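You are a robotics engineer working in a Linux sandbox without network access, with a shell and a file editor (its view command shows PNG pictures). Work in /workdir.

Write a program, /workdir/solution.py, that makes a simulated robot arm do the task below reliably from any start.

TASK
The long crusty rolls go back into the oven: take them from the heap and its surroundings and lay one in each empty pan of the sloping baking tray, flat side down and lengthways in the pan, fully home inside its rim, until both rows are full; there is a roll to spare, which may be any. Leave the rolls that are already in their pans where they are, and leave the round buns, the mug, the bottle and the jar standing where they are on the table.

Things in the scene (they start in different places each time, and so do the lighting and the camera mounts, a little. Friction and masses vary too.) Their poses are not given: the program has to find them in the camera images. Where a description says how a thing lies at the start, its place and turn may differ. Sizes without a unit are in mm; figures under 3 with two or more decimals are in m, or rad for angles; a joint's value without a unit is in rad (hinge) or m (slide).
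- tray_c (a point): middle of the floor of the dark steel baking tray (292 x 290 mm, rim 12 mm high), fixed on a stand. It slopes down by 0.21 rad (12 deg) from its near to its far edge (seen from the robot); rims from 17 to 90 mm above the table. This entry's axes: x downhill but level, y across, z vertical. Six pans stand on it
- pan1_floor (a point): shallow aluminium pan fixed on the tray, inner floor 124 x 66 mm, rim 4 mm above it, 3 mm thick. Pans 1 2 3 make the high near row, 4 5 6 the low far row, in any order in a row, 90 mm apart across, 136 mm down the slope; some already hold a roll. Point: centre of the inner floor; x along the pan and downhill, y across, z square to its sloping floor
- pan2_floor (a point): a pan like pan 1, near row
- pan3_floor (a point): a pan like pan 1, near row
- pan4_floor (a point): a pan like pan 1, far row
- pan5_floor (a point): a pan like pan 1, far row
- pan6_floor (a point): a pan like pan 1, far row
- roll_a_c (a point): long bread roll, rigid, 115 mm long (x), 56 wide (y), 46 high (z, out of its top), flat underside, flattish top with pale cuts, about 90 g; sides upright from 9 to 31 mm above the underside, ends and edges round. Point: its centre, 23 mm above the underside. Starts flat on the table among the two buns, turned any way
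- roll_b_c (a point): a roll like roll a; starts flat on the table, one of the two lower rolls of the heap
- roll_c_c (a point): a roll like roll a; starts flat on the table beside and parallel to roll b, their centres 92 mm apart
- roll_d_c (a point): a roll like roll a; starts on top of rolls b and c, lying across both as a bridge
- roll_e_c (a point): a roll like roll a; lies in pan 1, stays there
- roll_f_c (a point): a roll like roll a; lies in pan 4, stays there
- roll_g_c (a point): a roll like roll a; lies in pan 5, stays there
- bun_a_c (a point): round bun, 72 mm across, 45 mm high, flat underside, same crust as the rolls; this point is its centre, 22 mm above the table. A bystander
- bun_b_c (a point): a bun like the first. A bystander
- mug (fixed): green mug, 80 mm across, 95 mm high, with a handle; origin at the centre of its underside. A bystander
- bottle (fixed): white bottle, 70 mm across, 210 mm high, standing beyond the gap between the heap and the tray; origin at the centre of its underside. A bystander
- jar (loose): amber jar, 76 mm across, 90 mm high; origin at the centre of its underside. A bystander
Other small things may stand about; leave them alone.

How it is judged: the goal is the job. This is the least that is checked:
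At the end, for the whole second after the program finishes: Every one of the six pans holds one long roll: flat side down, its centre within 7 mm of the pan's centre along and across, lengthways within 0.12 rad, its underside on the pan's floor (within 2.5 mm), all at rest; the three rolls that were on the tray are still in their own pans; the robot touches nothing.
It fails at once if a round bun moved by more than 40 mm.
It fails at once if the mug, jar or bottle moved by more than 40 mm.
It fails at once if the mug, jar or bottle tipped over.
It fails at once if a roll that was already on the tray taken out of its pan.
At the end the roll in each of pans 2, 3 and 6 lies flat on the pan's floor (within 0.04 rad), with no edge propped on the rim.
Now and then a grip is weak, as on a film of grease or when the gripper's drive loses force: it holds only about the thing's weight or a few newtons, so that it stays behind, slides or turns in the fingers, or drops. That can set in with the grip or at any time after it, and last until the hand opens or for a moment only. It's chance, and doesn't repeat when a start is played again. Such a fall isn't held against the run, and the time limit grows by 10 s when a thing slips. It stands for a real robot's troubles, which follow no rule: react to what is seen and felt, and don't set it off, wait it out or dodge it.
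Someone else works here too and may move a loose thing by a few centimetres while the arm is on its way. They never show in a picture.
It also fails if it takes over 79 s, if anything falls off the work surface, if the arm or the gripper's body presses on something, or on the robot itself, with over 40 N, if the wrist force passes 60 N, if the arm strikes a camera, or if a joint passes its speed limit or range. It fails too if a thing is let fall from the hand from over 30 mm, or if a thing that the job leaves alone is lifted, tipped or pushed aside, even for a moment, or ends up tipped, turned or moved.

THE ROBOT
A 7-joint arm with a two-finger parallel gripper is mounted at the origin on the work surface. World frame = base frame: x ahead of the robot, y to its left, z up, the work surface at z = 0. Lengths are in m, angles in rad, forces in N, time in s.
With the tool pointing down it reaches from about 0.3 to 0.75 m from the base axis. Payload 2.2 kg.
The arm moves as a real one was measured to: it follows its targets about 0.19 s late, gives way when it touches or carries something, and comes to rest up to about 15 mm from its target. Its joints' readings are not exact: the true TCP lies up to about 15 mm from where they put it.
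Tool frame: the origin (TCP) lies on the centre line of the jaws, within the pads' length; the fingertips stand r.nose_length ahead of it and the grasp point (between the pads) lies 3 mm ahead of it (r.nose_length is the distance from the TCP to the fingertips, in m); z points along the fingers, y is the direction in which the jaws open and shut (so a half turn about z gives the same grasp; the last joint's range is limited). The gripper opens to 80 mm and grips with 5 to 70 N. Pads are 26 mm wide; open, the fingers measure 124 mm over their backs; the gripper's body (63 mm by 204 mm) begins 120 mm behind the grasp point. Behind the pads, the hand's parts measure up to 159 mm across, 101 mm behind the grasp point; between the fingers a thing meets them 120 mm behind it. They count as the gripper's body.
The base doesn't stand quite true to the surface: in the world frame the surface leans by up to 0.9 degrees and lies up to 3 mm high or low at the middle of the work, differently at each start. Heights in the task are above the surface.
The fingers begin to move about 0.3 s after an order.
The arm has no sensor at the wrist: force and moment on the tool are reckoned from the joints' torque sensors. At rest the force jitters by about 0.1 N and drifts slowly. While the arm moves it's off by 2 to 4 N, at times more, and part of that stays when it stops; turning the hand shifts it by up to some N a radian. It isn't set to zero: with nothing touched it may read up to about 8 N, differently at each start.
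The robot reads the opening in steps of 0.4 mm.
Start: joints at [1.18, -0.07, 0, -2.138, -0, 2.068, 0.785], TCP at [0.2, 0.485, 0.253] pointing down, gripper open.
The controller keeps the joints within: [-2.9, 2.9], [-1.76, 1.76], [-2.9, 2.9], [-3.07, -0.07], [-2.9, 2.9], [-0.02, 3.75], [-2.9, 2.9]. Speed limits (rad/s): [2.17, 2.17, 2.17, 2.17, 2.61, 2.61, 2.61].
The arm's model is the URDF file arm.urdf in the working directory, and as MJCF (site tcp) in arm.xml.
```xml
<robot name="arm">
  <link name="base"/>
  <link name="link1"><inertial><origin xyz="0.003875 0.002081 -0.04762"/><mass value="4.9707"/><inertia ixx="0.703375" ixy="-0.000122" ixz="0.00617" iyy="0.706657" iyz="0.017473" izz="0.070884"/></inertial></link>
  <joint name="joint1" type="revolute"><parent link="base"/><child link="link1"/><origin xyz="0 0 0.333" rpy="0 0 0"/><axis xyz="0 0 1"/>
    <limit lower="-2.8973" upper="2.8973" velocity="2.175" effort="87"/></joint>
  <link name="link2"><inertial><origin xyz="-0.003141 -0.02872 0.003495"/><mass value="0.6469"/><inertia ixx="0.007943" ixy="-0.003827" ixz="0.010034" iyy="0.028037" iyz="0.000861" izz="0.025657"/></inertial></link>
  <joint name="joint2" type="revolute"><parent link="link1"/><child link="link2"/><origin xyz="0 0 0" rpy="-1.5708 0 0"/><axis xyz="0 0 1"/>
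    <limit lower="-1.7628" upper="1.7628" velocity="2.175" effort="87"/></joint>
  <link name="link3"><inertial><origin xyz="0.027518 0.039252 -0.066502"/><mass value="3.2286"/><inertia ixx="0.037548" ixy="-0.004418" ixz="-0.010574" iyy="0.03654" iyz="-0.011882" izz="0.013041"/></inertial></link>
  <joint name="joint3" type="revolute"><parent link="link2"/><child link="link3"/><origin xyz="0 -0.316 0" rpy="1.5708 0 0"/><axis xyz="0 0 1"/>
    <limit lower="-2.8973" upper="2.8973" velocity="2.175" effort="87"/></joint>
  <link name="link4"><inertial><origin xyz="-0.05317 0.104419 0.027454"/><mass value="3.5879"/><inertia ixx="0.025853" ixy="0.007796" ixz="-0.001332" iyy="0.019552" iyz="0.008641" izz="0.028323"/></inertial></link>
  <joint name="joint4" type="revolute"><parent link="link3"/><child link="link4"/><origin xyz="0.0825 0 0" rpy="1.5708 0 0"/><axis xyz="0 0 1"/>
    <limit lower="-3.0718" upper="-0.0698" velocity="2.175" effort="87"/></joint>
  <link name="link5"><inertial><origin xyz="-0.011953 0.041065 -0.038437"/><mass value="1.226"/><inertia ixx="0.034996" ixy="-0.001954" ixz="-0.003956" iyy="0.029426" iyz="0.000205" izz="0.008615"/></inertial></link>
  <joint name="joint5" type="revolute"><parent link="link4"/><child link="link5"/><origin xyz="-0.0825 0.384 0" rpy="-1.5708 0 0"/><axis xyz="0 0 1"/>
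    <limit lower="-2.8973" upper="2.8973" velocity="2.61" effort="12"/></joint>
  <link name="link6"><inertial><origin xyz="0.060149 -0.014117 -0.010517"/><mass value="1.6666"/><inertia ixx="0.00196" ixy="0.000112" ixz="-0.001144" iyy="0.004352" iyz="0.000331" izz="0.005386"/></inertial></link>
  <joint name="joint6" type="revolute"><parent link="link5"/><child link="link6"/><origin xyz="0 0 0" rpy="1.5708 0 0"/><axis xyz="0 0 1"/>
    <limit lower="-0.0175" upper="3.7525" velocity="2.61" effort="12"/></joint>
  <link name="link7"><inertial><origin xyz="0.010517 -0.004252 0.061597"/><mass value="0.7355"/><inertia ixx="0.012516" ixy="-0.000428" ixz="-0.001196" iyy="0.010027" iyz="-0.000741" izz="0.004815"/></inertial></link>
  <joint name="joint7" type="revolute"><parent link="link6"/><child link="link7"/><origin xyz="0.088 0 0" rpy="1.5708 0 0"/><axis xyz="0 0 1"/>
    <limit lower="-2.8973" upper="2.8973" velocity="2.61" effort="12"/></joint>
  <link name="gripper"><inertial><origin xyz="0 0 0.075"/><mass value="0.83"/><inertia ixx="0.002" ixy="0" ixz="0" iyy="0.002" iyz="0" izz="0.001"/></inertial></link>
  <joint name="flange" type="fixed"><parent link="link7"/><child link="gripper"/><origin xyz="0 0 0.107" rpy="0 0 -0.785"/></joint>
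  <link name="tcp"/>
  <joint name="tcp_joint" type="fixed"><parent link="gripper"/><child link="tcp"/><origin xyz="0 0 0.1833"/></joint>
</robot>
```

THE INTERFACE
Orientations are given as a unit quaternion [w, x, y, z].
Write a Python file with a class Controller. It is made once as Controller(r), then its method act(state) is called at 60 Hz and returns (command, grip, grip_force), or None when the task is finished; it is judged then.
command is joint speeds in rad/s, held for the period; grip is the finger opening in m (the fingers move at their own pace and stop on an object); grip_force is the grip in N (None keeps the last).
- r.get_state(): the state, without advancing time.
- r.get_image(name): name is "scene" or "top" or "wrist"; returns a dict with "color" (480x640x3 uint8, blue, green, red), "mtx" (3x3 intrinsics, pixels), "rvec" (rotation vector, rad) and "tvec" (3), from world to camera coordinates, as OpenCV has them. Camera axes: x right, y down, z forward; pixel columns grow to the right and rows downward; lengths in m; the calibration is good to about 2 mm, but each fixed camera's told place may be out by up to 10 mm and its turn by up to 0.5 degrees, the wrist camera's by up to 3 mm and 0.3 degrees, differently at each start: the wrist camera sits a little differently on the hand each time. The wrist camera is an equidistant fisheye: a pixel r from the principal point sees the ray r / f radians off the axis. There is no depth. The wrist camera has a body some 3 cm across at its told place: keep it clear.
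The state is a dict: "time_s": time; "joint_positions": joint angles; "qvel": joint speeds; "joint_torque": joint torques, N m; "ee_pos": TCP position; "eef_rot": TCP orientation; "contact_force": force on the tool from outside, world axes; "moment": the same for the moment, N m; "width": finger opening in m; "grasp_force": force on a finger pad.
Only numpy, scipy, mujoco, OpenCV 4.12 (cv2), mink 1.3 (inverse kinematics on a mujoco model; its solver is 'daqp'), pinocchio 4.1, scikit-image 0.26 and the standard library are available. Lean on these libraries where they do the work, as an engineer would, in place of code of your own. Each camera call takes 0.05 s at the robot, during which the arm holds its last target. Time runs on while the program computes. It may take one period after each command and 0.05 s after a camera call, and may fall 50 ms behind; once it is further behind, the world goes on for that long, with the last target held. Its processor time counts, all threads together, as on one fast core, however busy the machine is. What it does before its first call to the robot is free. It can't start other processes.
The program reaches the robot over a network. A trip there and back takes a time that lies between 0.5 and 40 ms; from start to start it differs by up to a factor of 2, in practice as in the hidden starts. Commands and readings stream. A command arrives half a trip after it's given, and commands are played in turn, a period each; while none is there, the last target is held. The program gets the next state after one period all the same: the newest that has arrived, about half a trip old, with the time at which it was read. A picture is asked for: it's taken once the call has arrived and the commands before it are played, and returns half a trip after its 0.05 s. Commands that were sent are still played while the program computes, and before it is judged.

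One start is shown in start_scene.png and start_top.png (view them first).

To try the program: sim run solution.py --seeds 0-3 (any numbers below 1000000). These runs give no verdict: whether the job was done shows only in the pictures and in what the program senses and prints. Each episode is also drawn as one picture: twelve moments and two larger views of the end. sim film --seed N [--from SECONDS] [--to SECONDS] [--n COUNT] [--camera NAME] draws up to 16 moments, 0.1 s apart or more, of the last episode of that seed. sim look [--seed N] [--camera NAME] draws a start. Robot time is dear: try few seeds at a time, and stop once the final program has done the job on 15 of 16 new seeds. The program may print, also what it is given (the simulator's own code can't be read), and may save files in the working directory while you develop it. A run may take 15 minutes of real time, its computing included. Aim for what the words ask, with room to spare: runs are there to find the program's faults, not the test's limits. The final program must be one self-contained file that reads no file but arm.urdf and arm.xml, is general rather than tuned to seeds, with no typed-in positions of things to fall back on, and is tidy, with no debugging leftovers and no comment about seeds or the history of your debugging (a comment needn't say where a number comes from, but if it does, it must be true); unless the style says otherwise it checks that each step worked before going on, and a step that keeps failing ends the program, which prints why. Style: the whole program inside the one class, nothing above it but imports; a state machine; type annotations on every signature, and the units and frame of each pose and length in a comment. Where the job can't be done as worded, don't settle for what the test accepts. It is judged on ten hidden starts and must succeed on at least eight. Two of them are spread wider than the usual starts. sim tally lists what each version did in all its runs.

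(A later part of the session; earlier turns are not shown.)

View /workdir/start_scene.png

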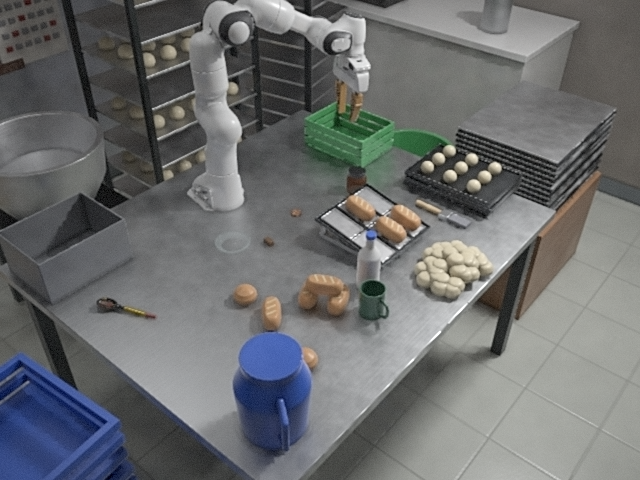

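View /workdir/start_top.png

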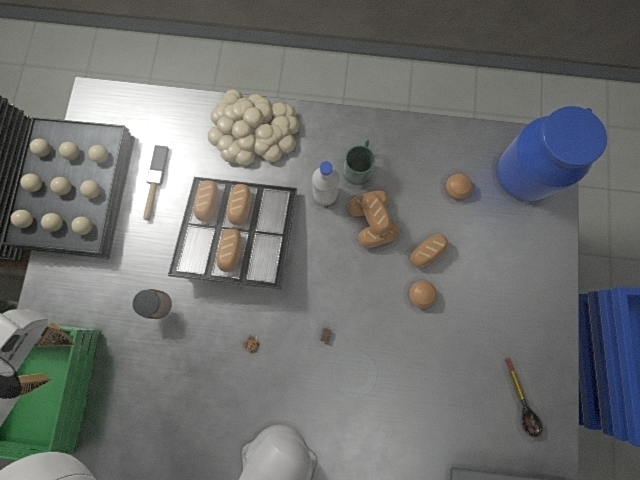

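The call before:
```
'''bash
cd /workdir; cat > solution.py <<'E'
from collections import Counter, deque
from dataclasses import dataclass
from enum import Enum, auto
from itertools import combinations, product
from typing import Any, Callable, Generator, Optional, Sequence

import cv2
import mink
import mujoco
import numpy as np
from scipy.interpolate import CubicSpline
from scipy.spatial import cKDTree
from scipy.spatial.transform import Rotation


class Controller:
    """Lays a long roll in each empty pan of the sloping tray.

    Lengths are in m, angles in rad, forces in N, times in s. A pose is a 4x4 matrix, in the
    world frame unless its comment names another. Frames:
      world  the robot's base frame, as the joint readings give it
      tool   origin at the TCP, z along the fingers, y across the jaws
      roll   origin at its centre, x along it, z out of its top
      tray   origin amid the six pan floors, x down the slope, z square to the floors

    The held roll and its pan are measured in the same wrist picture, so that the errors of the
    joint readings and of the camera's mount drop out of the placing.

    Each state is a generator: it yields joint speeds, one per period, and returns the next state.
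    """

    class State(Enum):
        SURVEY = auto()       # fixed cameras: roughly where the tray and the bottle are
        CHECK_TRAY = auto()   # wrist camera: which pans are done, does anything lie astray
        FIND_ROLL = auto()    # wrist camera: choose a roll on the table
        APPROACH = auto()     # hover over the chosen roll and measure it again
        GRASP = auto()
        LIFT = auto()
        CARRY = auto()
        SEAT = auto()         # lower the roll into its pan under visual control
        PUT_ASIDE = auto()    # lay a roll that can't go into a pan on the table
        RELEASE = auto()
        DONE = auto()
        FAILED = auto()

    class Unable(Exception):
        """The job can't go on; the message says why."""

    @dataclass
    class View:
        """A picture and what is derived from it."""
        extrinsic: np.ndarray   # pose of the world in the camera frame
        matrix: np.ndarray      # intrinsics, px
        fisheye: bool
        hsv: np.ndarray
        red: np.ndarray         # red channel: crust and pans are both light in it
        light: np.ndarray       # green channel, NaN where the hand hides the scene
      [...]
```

View /workdir/m.png

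```text
data/exc_1799218878_549919.pkl t 0.16 [481.5 255.1  51.3] -0.098 0.97 [692.4  -1.7] [0.7 0. ] [ 507.4 -222.1  477.  -198.6  629.7 -198.5  473.6 -377.7  637.3 -368.6]
   [478.3 240.5  57.3] [19.8 -1.8 98. ] 0.96 0.01 0.03
      [ 481.3 -222.6   50.7] [ -0.1   0.9 100. ] 0.74
      [ 634.8 -221.1    8.4] [ -2.7  -0.5 100. ] 0.95
data/ov_1799218885_264563.pkl t 0.18 [487.8 196.5  50.8] -0.06 0.96 [719.2 -23.7] [ 0.7 -0. ] [ 434.4 -235.9  395.7 -204.7  548.5 -367.5  662.6 -215.5  409.  -349.3]
   [499.1 185.9  58.5] [19.9 -0.9 98. ] 0.94 0.01 0.03
      [435.1 192.9  82.3] [18.3  1.5 98.3] 0.78 [  0.3   3.9 -12.4] [-2.3 -1.8 -0.2]
      [ 571.4 -398.1    7.4] [-2.8 -1.6 99.9] 0.97
      [571.3 190.4  48.7] [19.6  1.1 98.1] 0.91 [  4.3   8.  -18.2] [-2.  -0.4  0.4]
      [568.   96.3  51.2] [19.  -1.  98.2] 0.79 [  5.2   3.9 -15.6] [ 0.1 -0.9  0.2]
data/ov_1799218885_329888.pkl t 0.15 [477.9 245.8  50.5] -0.111 1.0 [729.  -67.1] None [ 530.4 -173.5  512.3 -133.3  649.1 -205.7  605.5 -392.9  437.6 -371. ]
   [490.7 236.4  57. ] [20.4 -1.3 97.9] 1.0 0.02 0.06
      [ 522.5 -147.7   55.7] [  0.5   1.6 100. ] 0.62
      [552.4 145.5  53.6] [22.5  2.4 97.4] 0.8 [  1.3   5.4 -12.5] [-3.9  1.8  1. ]
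      [572.  331.4  49. ] [20.8  1.4 97.8] 0.9 [  3.9  12.4 -15.5] [-2.8  0.1  1. ]
      [ 680.6 -226.3    8.7] [ -2.1   0.6 100. ] 0.91
data/ov_1799218885_369752.pkl t 0.17 [583.4 154.   51.2] 0.02 0.93 [702.4 -75.3] [ 0.7 -0.1] [ 528.5 -222.4  538.  -176.5  379.2 -373.1  649.8 -271.8  590.5 -375.1]
   [591.6 150.9  60.7] [19.6  1.1 98.1] 0.94 0.01 0.04
      [ 385.6 -390.2    8.7] [ -0.1  -0.  100. ] 0.96
      [527.1 155.1  82.3] [17.4  3.3 98.4] 0.88 [  0.7   5.7 -14.3] [-2.3 -2.2 -0.4]
      [ 540.6 -176.6   64.6] [23.1  8.3 96.9] 0.58
      [668.8  66.1  55. ] [17.4  2.8 98.4] 0.91 [  6.8   3.2 -14.3] [-1.7 -2.2 -1.1]
data/ov_1799218885_949514.pkl t 0.17 [507.5 102.2  51.4] -0.03 1.0 [738.9  -5.5] None [ 468.2 -197.3  433.  -170.6  604.  -194.3  608.7 -338.4  461.  -367.7]
   [519.6  93.8  64.3] [20.4 -0.4 97.9] 0.99 0.01 0.04
      [453.2   5.9  91.1] [18.   2.3 98.3] 0.96 [ -0.3   0.3 -10. ] [-2.7 -2.5 -0.6]
      [ 440.7 -176.2   75.5] [-2.7 -4.5 99.9] 0.64
      [594.5 189.8  58.1] [18.6  0.3 98.3] 0.87 [  4.2   7.8 -14.1] [-0.6 -1.9 -1. ]
      [590.4   2.9  59.1] [19.1  0.9 98.2] 0.9 [  4.6   0.9 -13.3] [-1.3 -1.4 -0.1]
      [ 622.1 -212.1   11.6] [  1.2   1.3 100. ] 0.95
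data/ov_1799218890_939621.pkl t 0.15 [447.6 313.8  51.4] -0.06 0.94 [673.  -39.5] None [ 493.5 -189.9  471.  -127.7  477.1 -409.9  620.8 -378.2  646.4 -235.2]
   [457.4 304.8  60.8] [20.  -1.2 98. ] 0.94 0.01 0.04
      [ 483.8 -140.4   67.2] [-12.2  11.6  98.6] 0.62
      [ 489.  -440.7    7.7] [ -2.6  -0.  100. ] 0.96
      [533.2 405.4  53.8] [18.1  1.5 98.3] 0.92 [  2.2  14.5 -15.8] [-2.6 -2.1  0.1]
```

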